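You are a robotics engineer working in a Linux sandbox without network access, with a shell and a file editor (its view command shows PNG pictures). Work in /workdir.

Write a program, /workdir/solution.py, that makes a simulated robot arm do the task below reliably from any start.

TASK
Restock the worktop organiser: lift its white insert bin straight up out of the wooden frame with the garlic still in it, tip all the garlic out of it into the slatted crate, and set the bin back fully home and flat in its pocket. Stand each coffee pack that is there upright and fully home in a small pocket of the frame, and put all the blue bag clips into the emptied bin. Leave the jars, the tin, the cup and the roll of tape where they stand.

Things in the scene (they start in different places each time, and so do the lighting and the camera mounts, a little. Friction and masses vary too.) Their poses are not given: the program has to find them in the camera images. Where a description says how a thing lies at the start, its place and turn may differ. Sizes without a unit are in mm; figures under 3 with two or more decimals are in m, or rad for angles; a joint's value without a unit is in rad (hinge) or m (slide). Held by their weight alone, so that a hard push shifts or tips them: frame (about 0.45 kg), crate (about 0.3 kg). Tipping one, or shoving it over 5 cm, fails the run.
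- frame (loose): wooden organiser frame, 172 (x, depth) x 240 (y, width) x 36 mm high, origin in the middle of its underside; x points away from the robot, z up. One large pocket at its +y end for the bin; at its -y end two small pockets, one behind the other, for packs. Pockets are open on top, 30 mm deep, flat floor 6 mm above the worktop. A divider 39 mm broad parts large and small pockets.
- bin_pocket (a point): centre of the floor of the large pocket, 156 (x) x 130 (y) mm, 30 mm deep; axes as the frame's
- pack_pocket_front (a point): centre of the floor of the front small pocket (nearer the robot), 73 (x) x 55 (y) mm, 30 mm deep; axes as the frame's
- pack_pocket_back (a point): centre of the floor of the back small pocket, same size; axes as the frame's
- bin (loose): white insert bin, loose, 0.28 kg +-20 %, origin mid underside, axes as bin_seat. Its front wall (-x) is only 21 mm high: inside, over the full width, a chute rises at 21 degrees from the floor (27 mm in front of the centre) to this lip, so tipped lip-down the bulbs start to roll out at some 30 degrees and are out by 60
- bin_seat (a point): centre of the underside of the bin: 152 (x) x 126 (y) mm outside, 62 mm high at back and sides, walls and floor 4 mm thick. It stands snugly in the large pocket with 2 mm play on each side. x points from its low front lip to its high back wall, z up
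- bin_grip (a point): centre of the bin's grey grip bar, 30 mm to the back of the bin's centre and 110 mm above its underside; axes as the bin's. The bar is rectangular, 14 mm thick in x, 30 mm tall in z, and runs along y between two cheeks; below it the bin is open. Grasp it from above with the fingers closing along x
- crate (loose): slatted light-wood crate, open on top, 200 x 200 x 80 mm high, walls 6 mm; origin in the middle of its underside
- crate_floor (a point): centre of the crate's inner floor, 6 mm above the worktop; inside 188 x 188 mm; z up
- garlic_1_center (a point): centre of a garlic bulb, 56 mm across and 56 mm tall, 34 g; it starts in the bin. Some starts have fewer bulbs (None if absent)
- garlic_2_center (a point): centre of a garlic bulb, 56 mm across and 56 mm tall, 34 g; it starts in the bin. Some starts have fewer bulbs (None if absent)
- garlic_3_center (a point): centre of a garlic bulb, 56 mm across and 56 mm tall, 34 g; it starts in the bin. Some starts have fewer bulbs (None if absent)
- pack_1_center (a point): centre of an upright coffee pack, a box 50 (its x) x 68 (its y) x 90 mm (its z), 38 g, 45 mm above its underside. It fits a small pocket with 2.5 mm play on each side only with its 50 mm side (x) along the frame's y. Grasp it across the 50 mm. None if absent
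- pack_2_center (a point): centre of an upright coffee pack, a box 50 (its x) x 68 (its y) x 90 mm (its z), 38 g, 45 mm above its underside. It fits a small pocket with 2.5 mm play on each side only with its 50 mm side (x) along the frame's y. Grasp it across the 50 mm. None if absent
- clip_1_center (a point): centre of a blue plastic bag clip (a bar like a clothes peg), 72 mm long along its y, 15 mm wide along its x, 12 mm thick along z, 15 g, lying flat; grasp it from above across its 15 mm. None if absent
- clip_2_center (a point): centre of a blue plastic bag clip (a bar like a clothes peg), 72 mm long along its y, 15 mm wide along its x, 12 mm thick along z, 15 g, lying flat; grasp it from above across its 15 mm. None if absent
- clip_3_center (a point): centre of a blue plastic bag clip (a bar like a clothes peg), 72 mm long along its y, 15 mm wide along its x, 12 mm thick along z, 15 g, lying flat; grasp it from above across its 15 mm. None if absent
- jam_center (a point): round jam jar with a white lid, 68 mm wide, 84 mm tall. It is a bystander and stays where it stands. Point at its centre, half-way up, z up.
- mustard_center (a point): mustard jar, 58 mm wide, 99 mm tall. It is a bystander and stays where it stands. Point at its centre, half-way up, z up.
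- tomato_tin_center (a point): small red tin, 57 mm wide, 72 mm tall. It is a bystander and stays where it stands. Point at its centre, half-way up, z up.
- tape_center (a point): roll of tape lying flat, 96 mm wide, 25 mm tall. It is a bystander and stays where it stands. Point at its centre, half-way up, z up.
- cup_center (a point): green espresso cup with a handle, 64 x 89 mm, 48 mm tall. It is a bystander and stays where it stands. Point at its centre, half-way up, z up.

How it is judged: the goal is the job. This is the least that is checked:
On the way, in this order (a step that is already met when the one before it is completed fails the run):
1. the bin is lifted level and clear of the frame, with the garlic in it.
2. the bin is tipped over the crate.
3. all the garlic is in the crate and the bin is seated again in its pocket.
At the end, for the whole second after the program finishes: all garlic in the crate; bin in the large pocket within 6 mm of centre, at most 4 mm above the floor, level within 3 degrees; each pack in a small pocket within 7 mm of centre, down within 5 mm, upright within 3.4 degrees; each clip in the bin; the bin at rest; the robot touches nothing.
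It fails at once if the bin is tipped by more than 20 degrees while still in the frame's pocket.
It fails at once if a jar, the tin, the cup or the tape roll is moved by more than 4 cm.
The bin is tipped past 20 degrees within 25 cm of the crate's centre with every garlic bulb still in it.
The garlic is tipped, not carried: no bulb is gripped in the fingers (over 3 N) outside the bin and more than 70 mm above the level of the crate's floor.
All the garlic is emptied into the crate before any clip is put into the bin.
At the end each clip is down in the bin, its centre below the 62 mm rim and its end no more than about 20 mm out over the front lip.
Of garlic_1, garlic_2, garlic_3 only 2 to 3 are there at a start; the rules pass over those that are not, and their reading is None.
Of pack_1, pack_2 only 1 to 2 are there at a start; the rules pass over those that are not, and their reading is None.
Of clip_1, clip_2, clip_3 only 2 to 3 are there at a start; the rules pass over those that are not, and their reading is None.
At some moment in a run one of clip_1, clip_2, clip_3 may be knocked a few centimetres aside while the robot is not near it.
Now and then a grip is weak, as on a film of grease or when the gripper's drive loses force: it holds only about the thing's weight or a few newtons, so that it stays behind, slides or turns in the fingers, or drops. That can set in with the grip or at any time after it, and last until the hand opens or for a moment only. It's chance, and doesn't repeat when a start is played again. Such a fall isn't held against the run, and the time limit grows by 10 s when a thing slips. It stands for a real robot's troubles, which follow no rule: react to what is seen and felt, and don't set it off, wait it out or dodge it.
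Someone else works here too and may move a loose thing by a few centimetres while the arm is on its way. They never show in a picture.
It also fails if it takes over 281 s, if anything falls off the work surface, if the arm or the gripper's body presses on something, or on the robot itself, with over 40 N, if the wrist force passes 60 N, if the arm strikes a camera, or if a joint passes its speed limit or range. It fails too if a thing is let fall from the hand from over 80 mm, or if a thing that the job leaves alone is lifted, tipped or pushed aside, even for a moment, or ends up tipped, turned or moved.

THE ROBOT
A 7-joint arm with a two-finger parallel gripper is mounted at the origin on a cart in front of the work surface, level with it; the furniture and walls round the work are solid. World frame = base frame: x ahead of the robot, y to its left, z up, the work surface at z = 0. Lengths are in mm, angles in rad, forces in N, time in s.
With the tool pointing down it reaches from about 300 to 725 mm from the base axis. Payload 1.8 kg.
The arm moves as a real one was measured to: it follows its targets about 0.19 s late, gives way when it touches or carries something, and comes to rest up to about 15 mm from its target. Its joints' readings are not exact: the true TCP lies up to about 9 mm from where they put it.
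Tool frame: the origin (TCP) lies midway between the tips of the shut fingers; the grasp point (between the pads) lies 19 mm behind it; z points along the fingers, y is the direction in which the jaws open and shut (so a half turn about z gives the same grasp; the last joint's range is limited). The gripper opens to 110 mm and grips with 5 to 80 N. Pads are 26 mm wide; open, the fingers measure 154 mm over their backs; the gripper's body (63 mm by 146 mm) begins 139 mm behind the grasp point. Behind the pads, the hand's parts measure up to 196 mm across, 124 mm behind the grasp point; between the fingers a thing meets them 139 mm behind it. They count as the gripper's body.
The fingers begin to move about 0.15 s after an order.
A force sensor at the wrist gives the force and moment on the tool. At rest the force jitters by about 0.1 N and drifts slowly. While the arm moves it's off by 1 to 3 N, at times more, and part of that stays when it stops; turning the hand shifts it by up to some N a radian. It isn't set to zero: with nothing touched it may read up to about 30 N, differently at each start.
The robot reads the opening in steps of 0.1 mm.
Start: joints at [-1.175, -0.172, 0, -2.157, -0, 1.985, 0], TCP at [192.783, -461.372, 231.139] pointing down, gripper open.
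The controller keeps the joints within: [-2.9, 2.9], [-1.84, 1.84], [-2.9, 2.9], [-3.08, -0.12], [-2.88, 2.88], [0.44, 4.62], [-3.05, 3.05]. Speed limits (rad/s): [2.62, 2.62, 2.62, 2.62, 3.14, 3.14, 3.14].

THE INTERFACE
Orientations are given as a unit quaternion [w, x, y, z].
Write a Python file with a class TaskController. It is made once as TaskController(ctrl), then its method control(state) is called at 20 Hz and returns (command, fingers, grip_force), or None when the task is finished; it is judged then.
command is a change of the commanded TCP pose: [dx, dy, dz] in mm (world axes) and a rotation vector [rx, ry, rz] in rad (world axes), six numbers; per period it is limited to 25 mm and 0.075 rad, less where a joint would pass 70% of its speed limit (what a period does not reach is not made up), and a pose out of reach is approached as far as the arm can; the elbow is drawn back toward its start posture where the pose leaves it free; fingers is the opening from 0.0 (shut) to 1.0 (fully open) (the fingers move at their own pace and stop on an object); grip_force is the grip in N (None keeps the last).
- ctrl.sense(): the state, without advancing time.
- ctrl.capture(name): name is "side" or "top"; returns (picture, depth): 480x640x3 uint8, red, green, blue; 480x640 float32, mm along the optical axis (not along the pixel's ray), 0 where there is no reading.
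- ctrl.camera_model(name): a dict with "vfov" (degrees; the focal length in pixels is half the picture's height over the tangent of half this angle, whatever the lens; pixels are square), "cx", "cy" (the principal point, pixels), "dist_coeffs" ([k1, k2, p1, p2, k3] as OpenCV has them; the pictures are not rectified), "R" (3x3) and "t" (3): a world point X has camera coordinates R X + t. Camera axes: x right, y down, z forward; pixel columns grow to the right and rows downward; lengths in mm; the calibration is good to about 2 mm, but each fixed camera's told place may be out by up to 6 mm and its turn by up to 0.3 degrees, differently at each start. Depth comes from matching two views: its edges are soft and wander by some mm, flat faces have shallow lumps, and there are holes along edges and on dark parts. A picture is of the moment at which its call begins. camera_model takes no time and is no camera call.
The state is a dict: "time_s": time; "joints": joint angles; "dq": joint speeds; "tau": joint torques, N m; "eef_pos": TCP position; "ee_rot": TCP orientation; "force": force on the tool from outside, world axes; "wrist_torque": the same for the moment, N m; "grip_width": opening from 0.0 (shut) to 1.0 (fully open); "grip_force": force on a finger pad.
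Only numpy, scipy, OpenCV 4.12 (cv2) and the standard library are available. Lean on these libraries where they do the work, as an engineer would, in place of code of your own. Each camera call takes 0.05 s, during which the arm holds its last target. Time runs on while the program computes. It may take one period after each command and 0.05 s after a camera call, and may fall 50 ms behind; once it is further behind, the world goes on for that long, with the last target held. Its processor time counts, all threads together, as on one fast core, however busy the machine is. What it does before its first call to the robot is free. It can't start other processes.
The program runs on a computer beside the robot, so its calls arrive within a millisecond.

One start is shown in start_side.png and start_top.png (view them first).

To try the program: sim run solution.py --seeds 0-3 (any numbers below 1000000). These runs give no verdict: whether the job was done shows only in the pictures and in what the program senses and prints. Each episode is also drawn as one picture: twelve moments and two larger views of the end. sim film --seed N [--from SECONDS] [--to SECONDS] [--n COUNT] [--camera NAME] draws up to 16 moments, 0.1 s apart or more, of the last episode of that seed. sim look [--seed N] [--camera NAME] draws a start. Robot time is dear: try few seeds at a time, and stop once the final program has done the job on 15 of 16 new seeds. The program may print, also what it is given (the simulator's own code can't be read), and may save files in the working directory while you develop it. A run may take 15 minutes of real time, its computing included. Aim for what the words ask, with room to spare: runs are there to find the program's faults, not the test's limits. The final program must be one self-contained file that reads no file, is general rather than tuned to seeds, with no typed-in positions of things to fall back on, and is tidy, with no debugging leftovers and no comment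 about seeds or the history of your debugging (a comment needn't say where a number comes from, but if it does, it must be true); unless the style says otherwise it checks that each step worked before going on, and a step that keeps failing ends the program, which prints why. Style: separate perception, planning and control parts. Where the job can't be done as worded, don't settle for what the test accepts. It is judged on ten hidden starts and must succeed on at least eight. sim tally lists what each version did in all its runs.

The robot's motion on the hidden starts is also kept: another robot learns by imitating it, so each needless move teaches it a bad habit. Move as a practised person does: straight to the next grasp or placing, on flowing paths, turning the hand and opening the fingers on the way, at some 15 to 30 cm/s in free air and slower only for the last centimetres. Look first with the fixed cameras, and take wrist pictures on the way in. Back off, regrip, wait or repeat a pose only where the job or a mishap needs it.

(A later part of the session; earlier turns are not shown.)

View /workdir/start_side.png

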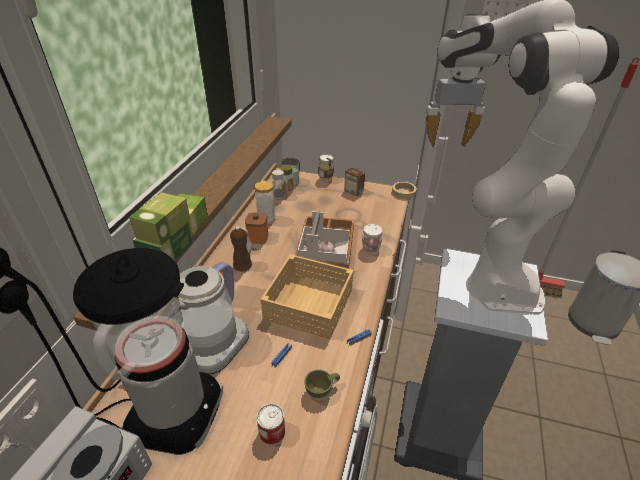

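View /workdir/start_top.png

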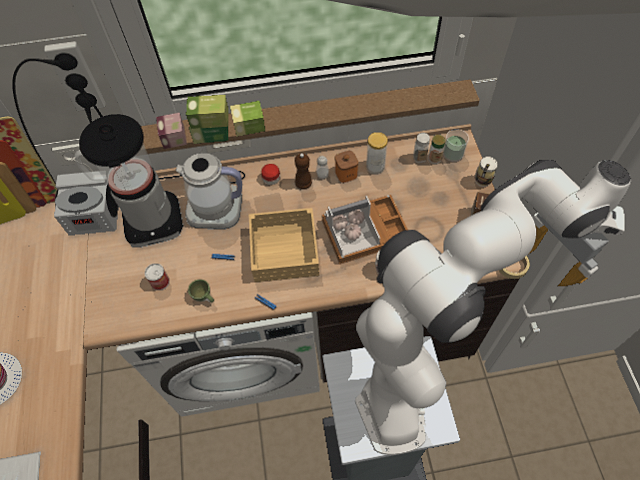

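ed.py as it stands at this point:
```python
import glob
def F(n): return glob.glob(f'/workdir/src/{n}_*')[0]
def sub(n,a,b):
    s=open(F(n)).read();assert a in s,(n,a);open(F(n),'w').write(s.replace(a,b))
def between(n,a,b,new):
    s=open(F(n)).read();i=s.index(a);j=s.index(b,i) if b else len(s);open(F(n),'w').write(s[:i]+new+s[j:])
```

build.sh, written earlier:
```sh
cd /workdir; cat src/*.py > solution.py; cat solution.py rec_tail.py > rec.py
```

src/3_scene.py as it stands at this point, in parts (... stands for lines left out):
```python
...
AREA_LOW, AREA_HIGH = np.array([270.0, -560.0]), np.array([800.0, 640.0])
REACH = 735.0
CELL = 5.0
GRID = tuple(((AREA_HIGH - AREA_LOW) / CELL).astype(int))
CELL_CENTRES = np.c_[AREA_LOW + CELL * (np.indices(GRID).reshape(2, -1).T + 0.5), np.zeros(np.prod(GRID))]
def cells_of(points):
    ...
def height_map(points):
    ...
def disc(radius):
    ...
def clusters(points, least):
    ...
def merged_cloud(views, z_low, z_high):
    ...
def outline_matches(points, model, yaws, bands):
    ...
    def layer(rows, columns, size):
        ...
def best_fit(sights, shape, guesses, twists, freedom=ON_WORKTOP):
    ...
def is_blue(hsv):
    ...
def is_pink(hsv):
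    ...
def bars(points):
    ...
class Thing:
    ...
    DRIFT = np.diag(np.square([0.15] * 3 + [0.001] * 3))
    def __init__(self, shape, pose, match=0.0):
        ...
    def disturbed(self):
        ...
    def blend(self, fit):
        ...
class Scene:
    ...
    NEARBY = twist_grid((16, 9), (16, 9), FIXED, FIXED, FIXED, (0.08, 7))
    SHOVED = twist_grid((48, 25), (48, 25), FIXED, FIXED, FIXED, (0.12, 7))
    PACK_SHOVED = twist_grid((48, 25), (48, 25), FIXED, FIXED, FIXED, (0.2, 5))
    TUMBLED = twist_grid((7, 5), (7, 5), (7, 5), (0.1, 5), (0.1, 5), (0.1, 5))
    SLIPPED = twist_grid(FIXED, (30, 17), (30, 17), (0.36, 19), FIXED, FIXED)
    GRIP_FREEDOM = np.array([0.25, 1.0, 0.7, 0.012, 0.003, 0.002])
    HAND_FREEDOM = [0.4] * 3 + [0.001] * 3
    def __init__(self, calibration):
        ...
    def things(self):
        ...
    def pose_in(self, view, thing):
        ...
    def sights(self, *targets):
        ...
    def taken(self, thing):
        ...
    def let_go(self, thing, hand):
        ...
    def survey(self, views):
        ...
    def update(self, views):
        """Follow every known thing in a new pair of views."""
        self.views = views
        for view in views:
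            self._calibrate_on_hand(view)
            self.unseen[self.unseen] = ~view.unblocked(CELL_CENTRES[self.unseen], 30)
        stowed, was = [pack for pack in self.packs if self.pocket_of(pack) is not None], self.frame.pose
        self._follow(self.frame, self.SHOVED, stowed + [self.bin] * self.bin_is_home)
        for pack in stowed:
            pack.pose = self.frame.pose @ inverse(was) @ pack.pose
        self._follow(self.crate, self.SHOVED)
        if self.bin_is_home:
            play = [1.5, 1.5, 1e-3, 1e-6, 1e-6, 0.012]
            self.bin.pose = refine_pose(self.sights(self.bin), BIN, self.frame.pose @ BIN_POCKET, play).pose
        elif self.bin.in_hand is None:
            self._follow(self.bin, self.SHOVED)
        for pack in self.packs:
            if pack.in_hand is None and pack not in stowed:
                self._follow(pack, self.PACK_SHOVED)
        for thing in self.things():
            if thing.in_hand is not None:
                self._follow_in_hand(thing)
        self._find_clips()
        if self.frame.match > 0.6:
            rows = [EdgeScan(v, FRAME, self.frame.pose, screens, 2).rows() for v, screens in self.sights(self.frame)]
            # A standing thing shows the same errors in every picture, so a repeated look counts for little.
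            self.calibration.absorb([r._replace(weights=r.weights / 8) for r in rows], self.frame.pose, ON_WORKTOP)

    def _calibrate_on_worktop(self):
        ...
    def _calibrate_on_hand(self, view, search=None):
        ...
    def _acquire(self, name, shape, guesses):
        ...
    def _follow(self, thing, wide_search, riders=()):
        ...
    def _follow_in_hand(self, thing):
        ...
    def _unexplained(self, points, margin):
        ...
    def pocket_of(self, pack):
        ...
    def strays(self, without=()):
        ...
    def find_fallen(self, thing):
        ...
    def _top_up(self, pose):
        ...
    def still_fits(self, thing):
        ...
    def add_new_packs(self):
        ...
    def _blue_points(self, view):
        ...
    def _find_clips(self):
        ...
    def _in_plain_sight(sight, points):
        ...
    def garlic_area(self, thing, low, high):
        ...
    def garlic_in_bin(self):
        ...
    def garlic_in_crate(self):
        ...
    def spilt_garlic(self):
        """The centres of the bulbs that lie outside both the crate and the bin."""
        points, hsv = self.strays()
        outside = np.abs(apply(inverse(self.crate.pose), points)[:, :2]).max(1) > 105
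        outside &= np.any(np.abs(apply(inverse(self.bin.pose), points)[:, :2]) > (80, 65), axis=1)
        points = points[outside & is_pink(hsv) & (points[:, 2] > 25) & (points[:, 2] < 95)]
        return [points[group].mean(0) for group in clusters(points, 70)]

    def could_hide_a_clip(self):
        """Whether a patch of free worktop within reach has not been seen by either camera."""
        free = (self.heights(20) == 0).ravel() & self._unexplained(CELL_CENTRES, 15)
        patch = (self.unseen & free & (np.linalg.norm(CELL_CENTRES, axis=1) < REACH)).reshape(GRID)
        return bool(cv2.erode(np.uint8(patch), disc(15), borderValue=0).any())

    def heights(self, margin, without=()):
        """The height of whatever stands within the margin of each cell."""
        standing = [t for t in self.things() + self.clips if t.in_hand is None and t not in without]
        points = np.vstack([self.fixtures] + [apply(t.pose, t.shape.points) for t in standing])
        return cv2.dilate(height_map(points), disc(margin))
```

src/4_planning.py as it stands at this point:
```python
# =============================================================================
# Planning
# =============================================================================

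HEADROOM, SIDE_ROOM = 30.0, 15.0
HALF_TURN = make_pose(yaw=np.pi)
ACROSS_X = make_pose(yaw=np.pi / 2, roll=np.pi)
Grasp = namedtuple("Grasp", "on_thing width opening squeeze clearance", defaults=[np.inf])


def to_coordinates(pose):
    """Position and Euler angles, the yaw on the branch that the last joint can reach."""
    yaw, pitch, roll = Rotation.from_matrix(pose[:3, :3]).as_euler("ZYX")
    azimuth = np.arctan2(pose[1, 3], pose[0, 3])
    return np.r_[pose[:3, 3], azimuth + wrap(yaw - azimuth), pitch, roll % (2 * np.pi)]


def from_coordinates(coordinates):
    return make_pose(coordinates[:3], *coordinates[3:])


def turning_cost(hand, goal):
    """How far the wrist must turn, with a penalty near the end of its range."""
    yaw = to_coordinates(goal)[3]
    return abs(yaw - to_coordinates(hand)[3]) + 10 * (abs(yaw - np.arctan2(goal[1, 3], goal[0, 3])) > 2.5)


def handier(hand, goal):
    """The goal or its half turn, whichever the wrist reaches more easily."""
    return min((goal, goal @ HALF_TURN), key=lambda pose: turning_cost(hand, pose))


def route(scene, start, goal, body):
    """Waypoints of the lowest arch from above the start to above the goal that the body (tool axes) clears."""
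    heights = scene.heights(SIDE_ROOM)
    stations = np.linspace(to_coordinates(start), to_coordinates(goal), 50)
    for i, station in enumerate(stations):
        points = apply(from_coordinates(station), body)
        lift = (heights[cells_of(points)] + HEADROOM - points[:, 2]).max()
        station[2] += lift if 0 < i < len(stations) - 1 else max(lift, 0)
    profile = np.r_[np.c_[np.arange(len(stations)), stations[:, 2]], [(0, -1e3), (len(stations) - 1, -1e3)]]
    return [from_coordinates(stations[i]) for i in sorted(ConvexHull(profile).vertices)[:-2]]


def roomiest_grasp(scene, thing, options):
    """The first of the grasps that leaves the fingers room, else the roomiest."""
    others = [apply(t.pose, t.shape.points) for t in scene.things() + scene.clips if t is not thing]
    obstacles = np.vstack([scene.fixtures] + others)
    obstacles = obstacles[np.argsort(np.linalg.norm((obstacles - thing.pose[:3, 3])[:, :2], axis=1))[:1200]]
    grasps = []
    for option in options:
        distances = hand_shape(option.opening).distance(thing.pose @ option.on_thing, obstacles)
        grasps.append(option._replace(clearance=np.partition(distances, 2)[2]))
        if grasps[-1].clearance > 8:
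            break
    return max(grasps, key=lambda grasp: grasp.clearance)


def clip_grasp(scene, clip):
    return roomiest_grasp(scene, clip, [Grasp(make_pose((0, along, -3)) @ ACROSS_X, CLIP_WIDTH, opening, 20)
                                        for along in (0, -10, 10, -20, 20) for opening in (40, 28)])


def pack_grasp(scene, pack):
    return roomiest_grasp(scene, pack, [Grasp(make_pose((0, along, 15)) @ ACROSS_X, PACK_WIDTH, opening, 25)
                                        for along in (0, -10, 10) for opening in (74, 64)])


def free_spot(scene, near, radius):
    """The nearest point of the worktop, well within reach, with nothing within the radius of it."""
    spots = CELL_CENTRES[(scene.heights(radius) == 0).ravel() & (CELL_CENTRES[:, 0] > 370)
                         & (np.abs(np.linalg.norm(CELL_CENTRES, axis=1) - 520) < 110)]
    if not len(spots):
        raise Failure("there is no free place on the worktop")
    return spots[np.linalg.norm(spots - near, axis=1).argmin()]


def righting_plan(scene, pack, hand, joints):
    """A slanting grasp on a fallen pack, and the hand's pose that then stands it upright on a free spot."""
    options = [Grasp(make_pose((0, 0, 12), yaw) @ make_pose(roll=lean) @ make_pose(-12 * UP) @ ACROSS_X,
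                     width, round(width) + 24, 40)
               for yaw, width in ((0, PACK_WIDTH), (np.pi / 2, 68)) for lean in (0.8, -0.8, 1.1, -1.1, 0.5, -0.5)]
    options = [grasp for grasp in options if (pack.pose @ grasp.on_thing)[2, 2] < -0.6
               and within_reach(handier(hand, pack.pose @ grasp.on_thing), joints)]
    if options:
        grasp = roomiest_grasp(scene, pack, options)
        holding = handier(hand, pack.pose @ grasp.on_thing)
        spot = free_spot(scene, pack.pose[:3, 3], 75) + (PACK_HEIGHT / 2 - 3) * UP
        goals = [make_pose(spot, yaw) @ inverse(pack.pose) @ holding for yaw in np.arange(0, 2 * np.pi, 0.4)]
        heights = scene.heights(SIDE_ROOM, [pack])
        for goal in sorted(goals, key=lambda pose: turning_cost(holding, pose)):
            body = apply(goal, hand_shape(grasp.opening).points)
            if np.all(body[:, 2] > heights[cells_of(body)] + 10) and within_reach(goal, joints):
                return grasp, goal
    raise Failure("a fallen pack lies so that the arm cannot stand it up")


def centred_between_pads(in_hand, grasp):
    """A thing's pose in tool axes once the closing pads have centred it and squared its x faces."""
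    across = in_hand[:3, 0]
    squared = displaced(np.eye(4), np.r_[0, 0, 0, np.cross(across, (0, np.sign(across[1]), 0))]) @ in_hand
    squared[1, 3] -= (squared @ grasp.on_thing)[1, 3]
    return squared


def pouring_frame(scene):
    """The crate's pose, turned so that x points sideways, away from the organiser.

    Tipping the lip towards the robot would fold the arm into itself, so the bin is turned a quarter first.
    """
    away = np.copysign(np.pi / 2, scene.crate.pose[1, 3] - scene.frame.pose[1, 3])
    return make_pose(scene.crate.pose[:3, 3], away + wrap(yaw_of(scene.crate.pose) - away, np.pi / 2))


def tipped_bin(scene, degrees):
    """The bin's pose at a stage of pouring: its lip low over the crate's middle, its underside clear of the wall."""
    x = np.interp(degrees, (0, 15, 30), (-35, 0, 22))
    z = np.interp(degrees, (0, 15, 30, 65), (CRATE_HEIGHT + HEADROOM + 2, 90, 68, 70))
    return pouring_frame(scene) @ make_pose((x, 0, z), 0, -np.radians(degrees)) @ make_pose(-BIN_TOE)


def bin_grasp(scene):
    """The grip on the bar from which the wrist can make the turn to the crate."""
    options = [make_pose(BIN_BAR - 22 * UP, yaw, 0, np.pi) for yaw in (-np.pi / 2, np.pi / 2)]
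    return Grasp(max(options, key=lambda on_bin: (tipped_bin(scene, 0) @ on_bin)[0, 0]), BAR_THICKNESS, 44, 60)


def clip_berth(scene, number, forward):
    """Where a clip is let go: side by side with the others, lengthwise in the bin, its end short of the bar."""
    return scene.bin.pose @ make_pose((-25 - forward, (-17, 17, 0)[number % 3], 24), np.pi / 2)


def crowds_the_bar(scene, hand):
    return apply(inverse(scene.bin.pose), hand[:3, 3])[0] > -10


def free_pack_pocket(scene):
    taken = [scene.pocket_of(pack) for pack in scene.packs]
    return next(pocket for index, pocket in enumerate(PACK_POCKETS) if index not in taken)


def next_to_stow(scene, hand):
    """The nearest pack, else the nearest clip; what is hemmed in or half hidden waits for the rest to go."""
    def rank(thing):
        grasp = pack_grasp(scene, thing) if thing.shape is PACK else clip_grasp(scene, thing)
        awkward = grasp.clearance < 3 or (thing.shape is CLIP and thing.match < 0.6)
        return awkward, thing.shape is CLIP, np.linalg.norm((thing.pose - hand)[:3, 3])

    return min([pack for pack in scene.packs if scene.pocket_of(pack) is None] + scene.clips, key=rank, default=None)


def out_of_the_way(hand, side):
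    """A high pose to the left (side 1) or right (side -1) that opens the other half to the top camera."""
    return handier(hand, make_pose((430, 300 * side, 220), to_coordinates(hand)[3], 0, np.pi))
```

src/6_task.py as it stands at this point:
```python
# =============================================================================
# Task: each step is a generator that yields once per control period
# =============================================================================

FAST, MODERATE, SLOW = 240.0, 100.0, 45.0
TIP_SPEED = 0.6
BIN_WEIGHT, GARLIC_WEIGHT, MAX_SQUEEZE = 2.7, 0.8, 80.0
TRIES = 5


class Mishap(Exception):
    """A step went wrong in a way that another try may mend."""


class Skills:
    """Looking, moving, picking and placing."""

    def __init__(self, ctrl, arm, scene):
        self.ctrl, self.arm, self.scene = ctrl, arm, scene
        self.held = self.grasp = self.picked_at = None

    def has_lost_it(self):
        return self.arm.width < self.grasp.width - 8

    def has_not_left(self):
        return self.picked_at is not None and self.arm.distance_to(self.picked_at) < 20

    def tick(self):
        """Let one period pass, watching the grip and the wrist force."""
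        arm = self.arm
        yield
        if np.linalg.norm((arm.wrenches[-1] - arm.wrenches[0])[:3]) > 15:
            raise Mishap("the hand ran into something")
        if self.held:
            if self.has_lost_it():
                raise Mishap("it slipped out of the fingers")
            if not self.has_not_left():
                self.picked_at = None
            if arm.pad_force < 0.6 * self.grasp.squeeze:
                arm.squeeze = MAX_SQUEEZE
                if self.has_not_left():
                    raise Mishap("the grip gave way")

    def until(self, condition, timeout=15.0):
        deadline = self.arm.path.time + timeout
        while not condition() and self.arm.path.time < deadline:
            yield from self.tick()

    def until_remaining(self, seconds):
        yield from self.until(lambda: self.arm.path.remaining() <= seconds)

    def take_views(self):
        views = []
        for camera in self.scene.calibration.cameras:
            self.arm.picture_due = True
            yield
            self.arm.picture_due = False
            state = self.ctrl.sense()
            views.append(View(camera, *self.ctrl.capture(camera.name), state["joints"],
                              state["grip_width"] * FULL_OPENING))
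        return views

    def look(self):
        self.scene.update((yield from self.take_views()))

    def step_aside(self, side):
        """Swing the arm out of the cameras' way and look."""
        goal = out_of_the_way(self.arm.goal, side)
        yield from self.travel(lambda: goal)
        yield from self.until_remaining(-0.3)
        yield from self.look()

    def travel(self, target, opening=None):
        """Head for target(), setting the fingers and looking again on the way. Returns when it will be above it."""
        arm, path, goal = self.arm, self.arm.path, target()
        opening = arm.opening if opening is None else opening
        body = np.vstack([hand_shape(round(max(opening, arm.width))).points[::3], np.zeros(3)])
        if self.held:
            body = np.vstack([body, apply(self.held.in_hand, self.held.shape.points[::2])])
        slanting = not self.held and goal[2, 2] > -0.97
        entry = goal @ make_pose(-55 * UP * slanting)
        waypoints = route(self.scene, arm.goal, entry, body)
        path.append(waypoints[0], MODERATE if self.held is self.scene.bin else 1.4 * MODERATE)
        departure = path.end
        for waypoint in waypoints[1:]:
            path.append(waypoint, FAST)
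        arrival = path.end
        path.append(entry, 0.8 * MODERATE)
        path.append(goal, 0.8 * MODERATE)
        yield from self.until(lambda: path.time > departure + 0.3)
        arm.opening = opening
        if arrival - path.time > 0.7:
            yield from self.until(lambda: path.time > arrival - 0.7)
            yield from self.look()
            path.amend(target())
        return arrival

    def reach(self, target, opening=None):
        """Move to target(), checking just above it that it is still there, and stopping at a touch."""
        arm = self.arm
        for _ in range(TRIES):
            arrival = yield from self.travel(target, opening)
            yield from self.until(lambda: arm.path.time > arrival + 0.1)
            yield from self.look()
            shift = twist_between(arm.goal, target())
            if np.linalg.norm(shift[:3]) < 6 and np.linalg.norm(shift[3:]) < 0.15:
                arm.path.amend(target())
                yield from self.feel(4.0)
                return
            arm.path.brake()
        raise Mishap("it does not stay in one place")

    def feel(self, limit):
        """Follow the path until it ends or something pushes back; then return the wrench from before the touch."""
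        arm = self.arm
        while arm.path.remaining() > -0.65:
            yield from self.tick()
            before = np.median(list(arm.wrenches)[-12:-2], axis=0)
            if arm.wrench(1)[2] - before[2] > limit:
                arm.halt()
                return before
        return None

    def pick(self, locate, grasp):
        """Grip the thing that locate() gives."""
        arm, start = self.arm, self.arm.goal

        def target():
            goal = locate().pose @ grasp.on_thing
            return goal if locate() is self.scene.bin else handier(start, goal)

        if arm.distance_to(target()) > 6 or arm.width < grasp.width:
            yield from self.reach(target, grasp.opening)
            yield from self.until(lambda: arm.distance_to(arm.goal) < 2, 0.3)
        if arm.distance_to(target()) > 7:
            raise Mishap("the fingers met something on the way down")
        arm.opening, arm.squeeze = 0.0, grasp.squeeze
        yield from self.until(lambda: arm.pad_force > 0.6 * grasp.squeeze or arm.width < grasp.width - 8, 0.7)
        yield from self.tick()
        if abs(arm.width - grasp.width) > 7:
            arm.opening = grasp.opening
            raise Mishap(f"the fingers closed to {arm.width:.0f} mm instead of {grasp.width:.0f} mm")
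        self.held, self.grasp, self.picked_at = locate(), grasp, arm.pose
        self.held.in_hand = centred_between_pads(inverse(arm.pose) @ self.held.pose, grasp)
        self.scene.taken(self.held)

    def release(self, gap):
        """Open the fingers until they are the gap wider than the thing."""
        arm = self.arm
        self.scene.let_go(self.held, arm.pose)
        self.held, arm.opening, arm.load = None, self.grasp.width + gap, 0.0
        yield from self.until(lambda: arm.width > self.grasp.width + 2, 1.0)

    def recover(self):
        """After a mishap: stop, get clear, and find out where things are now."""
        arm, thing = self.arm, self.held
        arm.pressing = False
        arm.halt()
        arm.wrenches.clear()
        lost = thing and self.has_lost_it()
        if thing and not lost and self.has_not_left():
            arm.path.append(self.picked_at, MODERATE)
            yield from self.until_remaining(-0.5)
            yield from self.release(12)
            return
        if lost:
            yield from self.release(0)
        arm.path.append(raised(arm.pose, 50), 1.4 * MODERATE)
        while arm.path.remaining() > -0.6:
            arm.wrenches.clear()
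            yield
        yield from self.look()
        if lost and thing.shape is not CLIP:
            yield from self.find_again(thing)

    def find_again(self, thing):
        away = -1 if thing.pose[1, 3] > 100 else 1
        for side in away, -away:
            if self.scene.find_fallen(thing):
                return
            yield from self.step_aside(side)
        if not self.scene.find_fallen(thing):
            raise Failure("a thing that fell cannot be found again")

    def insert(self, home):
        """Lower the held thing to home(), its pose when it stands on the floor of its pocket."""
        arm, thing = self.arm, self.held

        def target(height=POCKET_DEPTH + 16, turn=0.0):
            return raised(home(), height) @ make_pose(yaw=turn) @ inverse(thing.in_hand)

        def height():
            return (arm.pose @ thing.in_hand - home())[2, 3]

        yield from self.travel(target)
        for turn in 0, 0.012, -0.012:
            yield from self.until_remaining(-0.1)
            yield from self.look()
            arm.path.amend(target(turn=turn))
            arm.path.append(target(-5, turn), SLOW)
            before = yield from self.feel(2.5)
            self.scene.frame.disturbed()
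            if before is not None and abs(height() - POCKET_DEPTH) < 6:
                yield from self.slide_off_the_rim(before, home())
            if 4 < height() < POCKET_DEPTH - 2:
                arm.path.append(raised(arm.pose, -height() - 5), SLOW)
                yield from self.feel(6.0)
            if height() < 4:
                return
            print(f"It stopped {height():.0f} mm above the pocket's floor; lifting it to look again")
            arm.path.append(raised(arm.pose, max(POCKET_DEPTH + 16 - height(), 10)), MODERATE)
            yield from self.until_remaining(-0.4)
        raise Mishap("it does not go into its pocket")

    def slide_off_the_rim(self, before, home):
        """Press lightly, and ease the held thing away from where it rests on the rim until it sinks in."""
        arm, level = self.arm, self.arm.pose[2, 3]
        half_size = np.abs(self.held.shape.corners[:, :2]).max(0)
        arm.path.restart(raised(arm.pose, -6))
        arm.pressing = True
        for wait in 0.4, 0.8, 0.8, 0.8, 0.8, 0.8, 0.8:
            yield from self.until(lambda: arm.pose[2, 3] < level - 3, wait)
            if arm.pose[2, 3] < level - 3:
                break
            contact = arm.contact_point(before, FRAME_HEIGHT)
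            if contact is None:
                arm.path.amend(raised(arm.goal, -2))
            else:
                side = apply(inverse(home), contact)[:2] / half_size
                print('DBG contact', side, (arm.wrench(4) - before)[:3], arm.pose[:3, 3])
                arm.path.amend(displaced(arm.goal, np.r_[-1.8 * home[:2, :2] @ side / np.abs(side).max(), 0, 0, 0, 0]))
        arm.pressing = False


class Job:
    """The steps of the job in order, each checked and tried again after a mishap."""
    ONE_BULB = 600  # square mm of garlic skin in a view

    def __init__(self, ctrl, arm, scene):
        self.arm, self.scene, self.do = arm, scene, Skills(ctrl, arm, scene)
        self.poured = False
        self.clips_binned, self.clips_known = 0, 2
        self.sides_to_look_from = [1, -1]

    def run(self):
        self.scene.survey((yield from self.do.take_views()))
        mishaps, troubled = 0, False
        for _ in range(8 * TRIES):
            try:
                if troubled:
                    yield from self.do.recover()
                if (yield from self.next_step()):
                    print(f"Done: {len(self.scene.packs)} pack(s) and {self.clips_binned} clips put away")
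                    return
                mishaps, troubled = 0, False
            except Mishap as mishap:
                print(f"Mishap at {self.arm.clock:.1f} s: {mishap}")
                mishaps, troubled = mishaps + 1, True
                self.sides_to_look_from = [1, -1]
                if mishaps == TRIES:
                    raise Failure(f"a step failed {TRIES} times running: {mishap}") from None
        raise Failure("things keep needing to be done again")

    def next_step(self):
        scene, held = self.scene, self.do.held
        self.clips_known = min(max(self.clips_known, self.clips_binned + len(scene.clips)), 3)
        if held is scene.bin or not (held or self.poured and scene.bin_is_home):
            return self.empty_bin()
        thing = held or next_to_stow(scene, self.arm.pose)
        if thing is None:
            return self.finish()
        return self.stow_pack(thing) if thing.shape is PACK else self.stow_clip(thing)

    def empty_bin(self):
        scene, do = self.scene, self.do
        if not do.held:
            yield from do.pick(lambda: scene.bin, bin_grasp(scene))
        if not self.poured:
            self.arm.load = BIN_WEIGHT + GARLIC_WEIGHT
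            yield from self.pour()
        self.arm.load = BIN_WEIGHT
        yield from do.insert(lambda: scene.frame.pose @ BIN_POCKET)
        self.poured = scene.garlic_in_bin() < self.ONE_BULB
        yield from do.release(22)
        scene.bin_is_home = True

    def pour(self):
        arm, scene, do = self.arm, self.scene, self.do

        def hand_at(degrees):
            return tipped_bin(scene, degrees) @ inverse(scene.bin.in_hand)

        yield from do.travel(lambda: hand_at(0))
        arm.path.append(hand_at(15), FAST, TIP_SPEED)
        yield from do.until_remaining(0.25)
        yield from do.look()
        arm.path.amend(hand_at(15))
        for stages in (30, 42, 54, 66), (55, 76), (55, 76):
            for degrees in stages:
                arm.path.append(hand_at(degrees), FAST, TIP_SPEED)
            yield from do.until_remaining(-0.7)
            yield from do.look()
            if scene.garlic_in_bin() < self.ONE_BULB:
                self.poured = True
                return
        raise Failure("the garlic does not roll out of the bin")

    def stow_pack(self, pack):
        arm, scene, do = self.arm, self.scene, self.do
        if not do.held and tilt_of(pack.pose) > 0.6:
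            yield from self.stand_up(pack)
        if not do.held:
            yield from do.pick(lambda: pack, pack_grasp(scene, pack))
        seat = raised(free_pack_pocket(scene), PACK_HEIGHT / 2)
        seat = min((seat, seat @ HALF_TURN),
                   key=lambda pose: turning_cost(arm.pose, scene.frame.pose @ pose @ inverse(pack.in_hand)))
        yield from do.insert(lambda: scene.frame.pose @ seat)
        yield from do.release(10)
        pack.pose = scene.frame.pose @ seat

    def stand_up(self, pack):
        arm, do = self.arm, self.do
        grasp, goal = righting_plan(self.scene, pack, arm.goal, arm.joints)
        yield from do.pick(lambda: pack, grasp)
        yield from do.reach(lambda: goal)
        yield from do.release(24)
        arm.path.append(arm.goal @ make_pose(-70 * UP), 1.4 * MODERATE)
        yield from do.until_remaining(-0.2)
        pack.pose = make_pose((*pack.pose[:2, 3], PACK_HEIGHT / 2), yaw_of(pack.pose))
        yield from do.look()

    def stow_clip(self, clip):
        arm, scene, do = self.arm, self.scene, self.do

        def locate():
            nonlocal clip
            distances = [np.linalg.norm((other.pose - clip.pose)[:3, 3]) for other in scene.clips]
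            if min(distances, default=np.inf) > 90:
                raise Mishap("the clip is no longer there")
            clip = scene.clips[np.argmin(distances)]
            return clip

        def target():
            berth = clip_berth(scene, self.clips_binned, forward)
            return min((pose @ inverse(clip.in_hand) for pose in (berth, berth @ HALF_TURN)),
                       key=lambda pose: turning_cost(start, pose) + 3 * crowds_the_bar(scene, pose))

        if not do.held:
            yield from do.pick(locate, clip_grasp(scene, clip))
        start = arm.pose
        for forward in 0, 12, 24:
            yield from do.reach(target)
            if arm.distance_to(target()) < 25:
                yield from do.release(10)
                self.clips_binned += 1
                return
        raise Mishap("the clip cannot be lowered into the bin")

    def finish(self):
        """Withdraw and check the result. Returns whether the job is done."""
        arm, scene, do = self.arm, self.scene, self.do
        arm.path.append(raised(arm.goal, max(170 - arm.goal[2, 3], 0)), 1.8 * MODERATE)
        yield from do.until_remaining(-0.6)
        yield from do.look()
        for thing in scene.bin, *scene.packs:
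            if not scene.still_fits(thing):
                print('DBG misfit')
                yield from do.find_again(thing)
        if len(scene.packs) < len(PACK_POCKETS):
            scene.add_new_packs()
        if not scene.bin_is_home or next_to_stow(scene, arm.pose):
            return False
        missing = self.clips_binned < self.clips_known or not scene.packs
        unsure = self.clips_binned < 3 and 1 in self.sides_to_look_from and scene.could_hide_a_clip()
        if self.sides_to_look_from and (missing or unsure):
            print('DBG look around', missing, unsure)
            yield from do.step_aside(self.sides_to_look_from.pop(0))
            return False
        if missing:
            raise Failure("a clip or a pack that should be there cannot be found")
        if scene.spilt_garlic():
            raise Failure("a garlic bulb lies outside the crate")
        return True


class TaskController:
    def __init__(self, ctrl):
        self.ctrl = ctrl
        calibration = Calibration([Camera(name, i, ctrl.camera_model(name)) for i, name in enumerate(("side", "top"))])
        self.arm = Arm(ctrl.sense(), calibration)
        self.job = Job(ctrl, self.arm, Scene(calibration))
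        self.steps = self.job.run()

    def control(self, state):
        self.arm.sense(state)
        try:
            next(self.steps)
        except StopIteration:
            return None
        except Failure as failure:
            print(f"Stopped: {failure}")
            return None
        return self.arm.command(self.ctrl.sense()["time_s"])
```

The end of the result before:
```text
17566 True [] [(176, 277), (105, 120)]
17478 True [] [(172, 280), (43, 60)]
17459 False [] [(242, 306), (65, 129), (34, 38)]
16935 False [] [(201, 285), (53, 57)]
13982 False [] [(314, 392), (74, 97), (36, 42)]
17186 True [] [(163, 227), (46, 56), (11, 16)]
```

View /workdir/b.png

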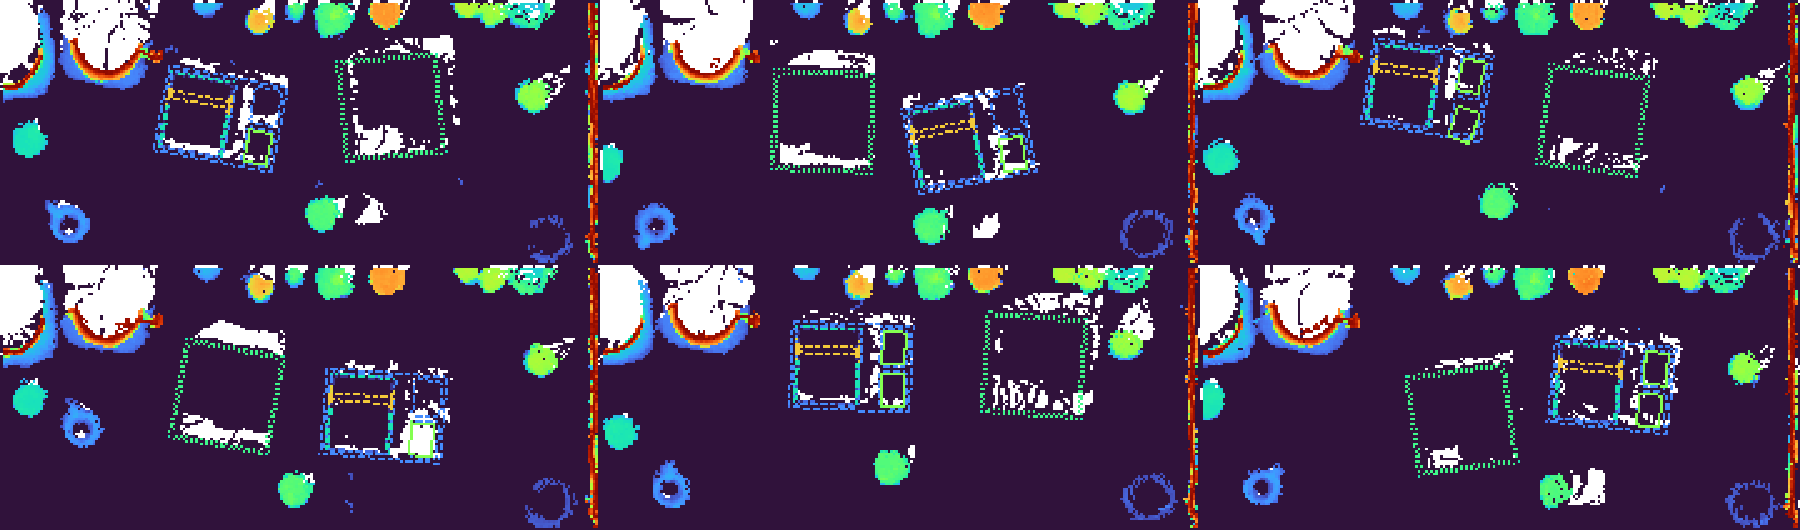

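```bash
cd /workdir; python3 - <<'E'
from ed import *
sub(3,"            self.unseen[self.unseen] = ~view.unblocked(CELL_CENTRES[self.unseen], 30)\n","""        for view, slack in zip(views, (30, 250)):
            self.unseen[self.unseen] = ~view.unblocked(CELL_CENTRES[self.unseen] + 8 * UP, slack)
""")
between(3,"    def could_hide","    def heights",'''    def could_hide_a_clip(self):
        """Whether the arm has always covered some clip-sized patch that the side camera cannot see."""
        free = (self.heights(10) == 0).ravel() & self._unexplained(CELL_CENTRES, 10)
        patch = np.uint8(self.unseen & free & (np.linalg.norm(CELL_CENTRES, axis=1) < REACH - 50)).reshape(GRID)
        clip = np.pad(np.ones((13, 3), np.uint8), ((0, 0), (5, 5)))
        return any(cv2.erode(patch, ndimage.rotate(clip, degrees, order=0, reshape=False), borderValue=0).any()
                   for degrees in range(0, 180, 20))

''')
between(4,"def out_of_the_way",None,'''def out_of_the_way(hand, side):
    """The arm stretched out high to the left (side 1) or right (side -1), clear of the top camera's view."""
    azimuth = 0.85 if side > 0 else -0.62
    return handier(hand, make_pose(apply(make_pose(yaw=azimuth), (650, 0, 200)), to_coordinates(hand)[3], 0, np.pi))


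''')
sub(6,"1 in self.sides_to_look_from and ","")
E
sh build.sh; cat > go.sh <<'E'
cd /workdir; sh build.sh; sim run ${2:-rec.py} --seeds $1 > last.txt 2>&1; cat last.txt >> all.txt; grep -v '\^\^\|drawn' last.txt | sed 's/peaks (forces.*limit): //'
E
sh go.sh 8-15 | grep -v ' got '
```

```text
seed 8: ran (44.45 s, 0.6 s of it while the program computed)
  {'wrist_N': 6.04, 'joint_speed': 0.51}; upsets: ['clip_3 knocked at 16.1 s', 'crate was moved 16 mm at 26.7 s']
  printed:
      15.3 put bin w11.7 at [562.6 189.1  92.4] frame [537.4 137.9] rel [-0.1 47.1  6.8] m0.79
      23.6 put pack w47.9 at [505.8  48.8  64.4] frame [537.5 138.5] rel [-41.5 -85.3  49.3] m0.71
      32.0 put pack w47.9 at [588.5  58.3  65.5] frame [537.5 138.2] rel [ 41.3 -85.3  51.5] m0.79
      39.4 put clip w12.7 at [508.7 165.   25. ] frame [537.5 138.2] rel [-25.   30.   29.2] m0.98
    Mishap at 42.8 s: the grip gave way
    Mishap at 42.8 s: the grip gave way
    Mishap at 42.9 s: the grip gave way
    Mishap at 42.9 s: the grip gave way
    Mishap at 43.0 s: the grip gave way
    Stopped: a step failed 5 times running: the grip gave way
    key 17523
seed 9: ran (56.83 s, 0.62 s of it while the program computed)
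  {'wrist_N': 6.73, 'joint_speed': 0.55}; upsets: ['clip_3 knocked at 45.8 s']
  printed:
    DBG contact [-1.1  0.3] [0.4 0.4 7.2] [629.8 -99.1 120.2]
    DBG contact [-1.6  0.4] [-1.   0.5  4.7] [629.6 -99.4 120.8]
      16.6 put bin w11.7 at [632.1 -99.5  93.3] frame [ 604.  -148.4] rel [ 2.4 45.2  7.1] m0.68
      23.4 put pack w47.9 at [ 571.8 -237.4   65.6] frame [ 604.4 -148.5] rel [-41.9 -84.6  51.3] m0.79
    DBG contact [1.5 0.4] [-0.2 -0.3  6.5] [ 655.  -225.1   95.5]
    DBG contact [2.4 1. ] [-0.4 -0.   3.4] [ 655.6 -225.4   95.6]
    DBG contact [2.8 0.9] [-0.6  0.3  3.1] [ 656.1 -226.    95.5]
      36.1 put pack w47.9 at [ 654.4 -230.6   66.3] frame [ 604.5 -148.7] rel [ 41.8 -86.9  51.9] m0.80
      43.9 put clip w12.7 at [ 577.2 -123.6   26.6] frame [ 604.5 -148.8] rel [-24.6  28.2  29.6] m0.99
      53.5 put clip w12.7 at [577.9 -87.8  33.1] frame [ 604.5 -148.9] rel [-20.9  63.7  36.7] m1.00
    Done: 2 pack(s) and 2 clips put away
    key 16239
seed 10: ran (22.79 s, 0.49 s of it while the program computed)
  {'wrist_N': 3.91, 'joint_speed': 0.53}; upsets: ['clip_2 knocked at 16.8 s']
  printed:
    DBG contact [0.7 0.6] [-0.6 -0.8  4.3] [612.   94.1 121.1]
    DBG contact [0.9 0.8] [0.5 0.2 1.8] [611.3  94.4 121.4]
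      17.1 put bin w11.7 at [606.9  91.1  92.6] frame [572.8  49.6] rel [-2.9 44.1  6.4] m0.69
    Mishap at 21.2 s: the grip gave way
    Mishap at 21.3 s: the grip gave way
    Mishap at 21.3 s: the grip gave way
    Mishap at 21.4 s: the grip gave way
    Mishap at 21.4 s: the grip gave way
    Stopped: a step failed 5 times running: the grip gave way
    key 17012
seed 11: ran (43.72 s, 0.57 s of it while the program computed)
  {'wrist_N': 4.98, 'joint_speed': 0.51}; upsets: ['clip_2 knocked at 24.0 s']
  printed:
    DBG contact [0.6 0.7] [-2.  -1.   6.7] [592.3 165.9 120.3]
    DBG contact [1.3 1.4] [0.2 0.1 2.4] [592.  165.9 120.6]
    DBG contact [0.3 1.5] [-0.2 -0.2  2.8] [589.7 163.1 120.3]
      18.1 put bin w11.7 at [587.  161.1  92.9] frame [550.8 122.6] rel [-3.  43.3  9.5] m0.73
      25.3 put pack w49.0 at [494.2  45.4  61.1] frame [550.  121.7] rel [-41.  -85.   47.1] m0.68
    Mishap at 30.0 s: the fingers closed to 2 mm instead of 15 mm
    Mishap at 33.2 s: the fingers closed to 2 mm instead of 15 mm
    Mishap at 36.2 s: the fingers closed to 2 mm instead of 15 mm
    Mishap at 39.2 s: the fingers closed to 2 mm instead of 15 mm
    Mishap at 42.2 s: the fingers closed to 2 mm instead of 15 mm
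    Stopped: a step failed 5 times running: the fingers closed to 2 mm instead of 15 mm
    key 16100
seed 12: ran (54.24 s, 0.54 s of it while the program computed)
  {'wrist_N': 7.84, 'joint_speed': 0.54}; upsets: ['clip_1 knocked at 15.7 s']
  printed:
    DBG contact [0.5 0.7] [-1.9 -0.3  8.3] [528.  -49.6 121.4]
    DBG contact [0.9 1.1] [0.1 0.6 3.5] [527.8 -49.6 121.5]
      15.5 put bin w11.7 at [523.5 -52.5  93. ] frame [490.9 -91.8] rel [-4.1 44.   6.8] m0.65
    Mishap at 21.7 s: the hand ran into something
      25.0 put pack w47.9 at [ 431.8 -170.9   64.7] frame [486.7 -92.2] rel [-41.9 -84.6  50.4] m0.87
      34.1 put pack w48.0 at [ 515.5 -181.1   65.3] frame [486.7 -92.1] rel [ 41.4 -84.8  51.2] m0.86
      42.1 put clip w12.7 at [465.3 -61.2  26. ] frame [486.9 -92.3] rel [-25.5  28.3  29.1] m0.90
      51.0 put clip w12.7 at [468.9 -26.8  26.5] frame [487. -92.] rel [-25.3  62.5  29.4] m1.00
    Done: 2 pack(s) and 2 clips put away
    key 14675
seed 13: ran (38.28 s, 0.38 s of it while the program computed)
  {'wrist_N': 7.22, 'joint_speed': 0.55}; upsets: ['crate was moved 32 mm at 5.8 s']
  printed:
    DBG contact [-0.6  0.2] [ 1.2 -0.3  5.1] [ 519.1 -104.2  118. ]
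    DBG contact [-0.8  0.2] [-0.1  0.5  3.1] [ 519.  -105.1  118.2]
    DBG contact [-1.2  0.1] [-0.5  0.7  3.2] [ 519.9 -105.7  117.7]
      16.4 put bin w11.2 at [ 521.5 -105.8   92.8] frame [ 482.  -147.8] rel [ 4.1 46.6  6.2] m0.71
    DBG contact [ 1.8 -0.1] [-1.2  0.6  5. ] [ 433.8 -227.    94.2]
    DBG contact [ 1.8 -0. ] [-1.1  0.5  4.8] [ 433.8 -227.    94.2]
      25.2 put pack w47.9 at [ 430.9 -228.    64.6] frame [ 483.2 -147.3] rel [-42.6 -85.5  50.2] m0.74
      32.8 put clip w12.3 at [ 463.7 -116.4   27. ] frame [ 483.4 -147.2] rel [-23.6  28.6  29.5] m1.00
    Mishap at 36.7 s: the grip gave way
    Mishap at 36.8 s: the grip gave way
    Mishap at 36.8 s: the grip gave way
    Mishap at 36.9 s: the grip gave way
    Mishap at 36.9 s: the grip gave way
    Stopped: a step failed 5 times running: the grip gave way
    key 16979
seed 14: ran (63.38 s, 0.63 s of it while the program computed)
  {'wrist_N': 7.57, 'joint_speed': 0.55}; upsets: ['clip_3 knocked at 49.1 s']
  printed:
      13.8 put bin w11.7 at [ 638.6 -131.7   93.2] frame [ 615.7 -184.2] rel [ 0.6 45.8  6.6] m0.70
    DBG contact [1.3 1. ] [-1.1 -0.5  7.1] [ 590.4 -272.4  100.4]
    DBG contact [1.3 1.1] [-1.   0.   3.6] [ 591.3 -272.6  100.8]
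    DBG contact [-1.2 -0.4] [-0.6  0.3  2.8] [ 593.5 -274.9  100. ]
    DBG contact [-1.5 -1.7] [-0.3 -0.3  2.8] [ 593.7 -274.8   99.9]
    DBG contact [ 0.5 -0.8] [0.1 0.3 2.8] [ 591.8 -273.4   99.7]
    DBG contact [-1.1 -0.4] [0.5 0.  2.3] [ 590.  -273.6   99.6]
      29.3 put pack w45.4 at [ 587.4 -273.3   71.2] frame [ 616.1 -184.6] rel [-40.9 -82.9  49.6] m0.61
    DBG contact [1.1 0.2] [-0.6  0.1  6.1] [ 673.3 -258.7   95.1]
    DBG contact [1.2 0.8] [-0.1 -0.3  3. ] [ 673.8 -258.4   95.2]
    DBG contact [1.3 0.8] [-0.7  0.1  2.8] [ 674.4 -259.7   95.3]
      43.5 put pack w47.9 at [ 674.3 -264.3   65.7] frame [ 616.1 -184.8] rel [ 44.3 -87.5  51.5] m0.89
      50.8 put clip w12.2 at [ 586.2 -159.4   25.6] frame [ 616.1 -184.8] rel [-25.5  29.7  29.5] m1.00
      60.1 put clip w12.1 at [ 582.7 -124.2   26.1] frame [ 616.3 -185. ] rel [-25.   65.3  29.8] m1.00
    Done: 2 pack(s) and 2 clips put away
    key 17820
seed 15: ran (67.05 s, 0.55 s of it while the program computed)
  {'wrist_N': 7.28, 'joint_speed': 0.54}; upsets: ['clip_3 knocked at 35.3 s']
  printed:
    DBG contact [0.8 0.9] [-0.9 -0.9  4.1] [636.7 140.4 120.9]
    DBG contact [1.3 1.4] [ 0.4 -0.2  2.3] [636.2 140.4 120.9]
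    It stopped 30 mm above the pocket's floor; lifting it to look again
      18.0 put bin w11.7 at [632.6 138.1  92.3] frame [593.8  94.2] rel [-0.7 47.1  8. ] m0.76
      26.7 put pack w47.9 at [538.3  18.2  65.1] frame [593.6  94.4] rel [-41.4 -84.1  50.9] m0.74
      34.1 put clip w12.7 at [574.7 127.5  25.4] frame [593.8  94.1] rel [-24.2  29.9  29.8] m1.00
    Mishap at 43.1 s: it does not stay in one place
    Mishap at 45.6 s: the fingers met something on the way down
      56.0 put clip w12.7 at [578.1 161.   27.3] frame [593.8  94. ] rel [-26.1  63.4  30. ] m0.90
      63.8 put clip w12.7 at [575.8 144.3  27. ] frame [594.   94.2] rel [-26.   46.4  29.6] m1.00
    Done: 1 pack(s) and 3 clips put away
    key 16527
8 run
```

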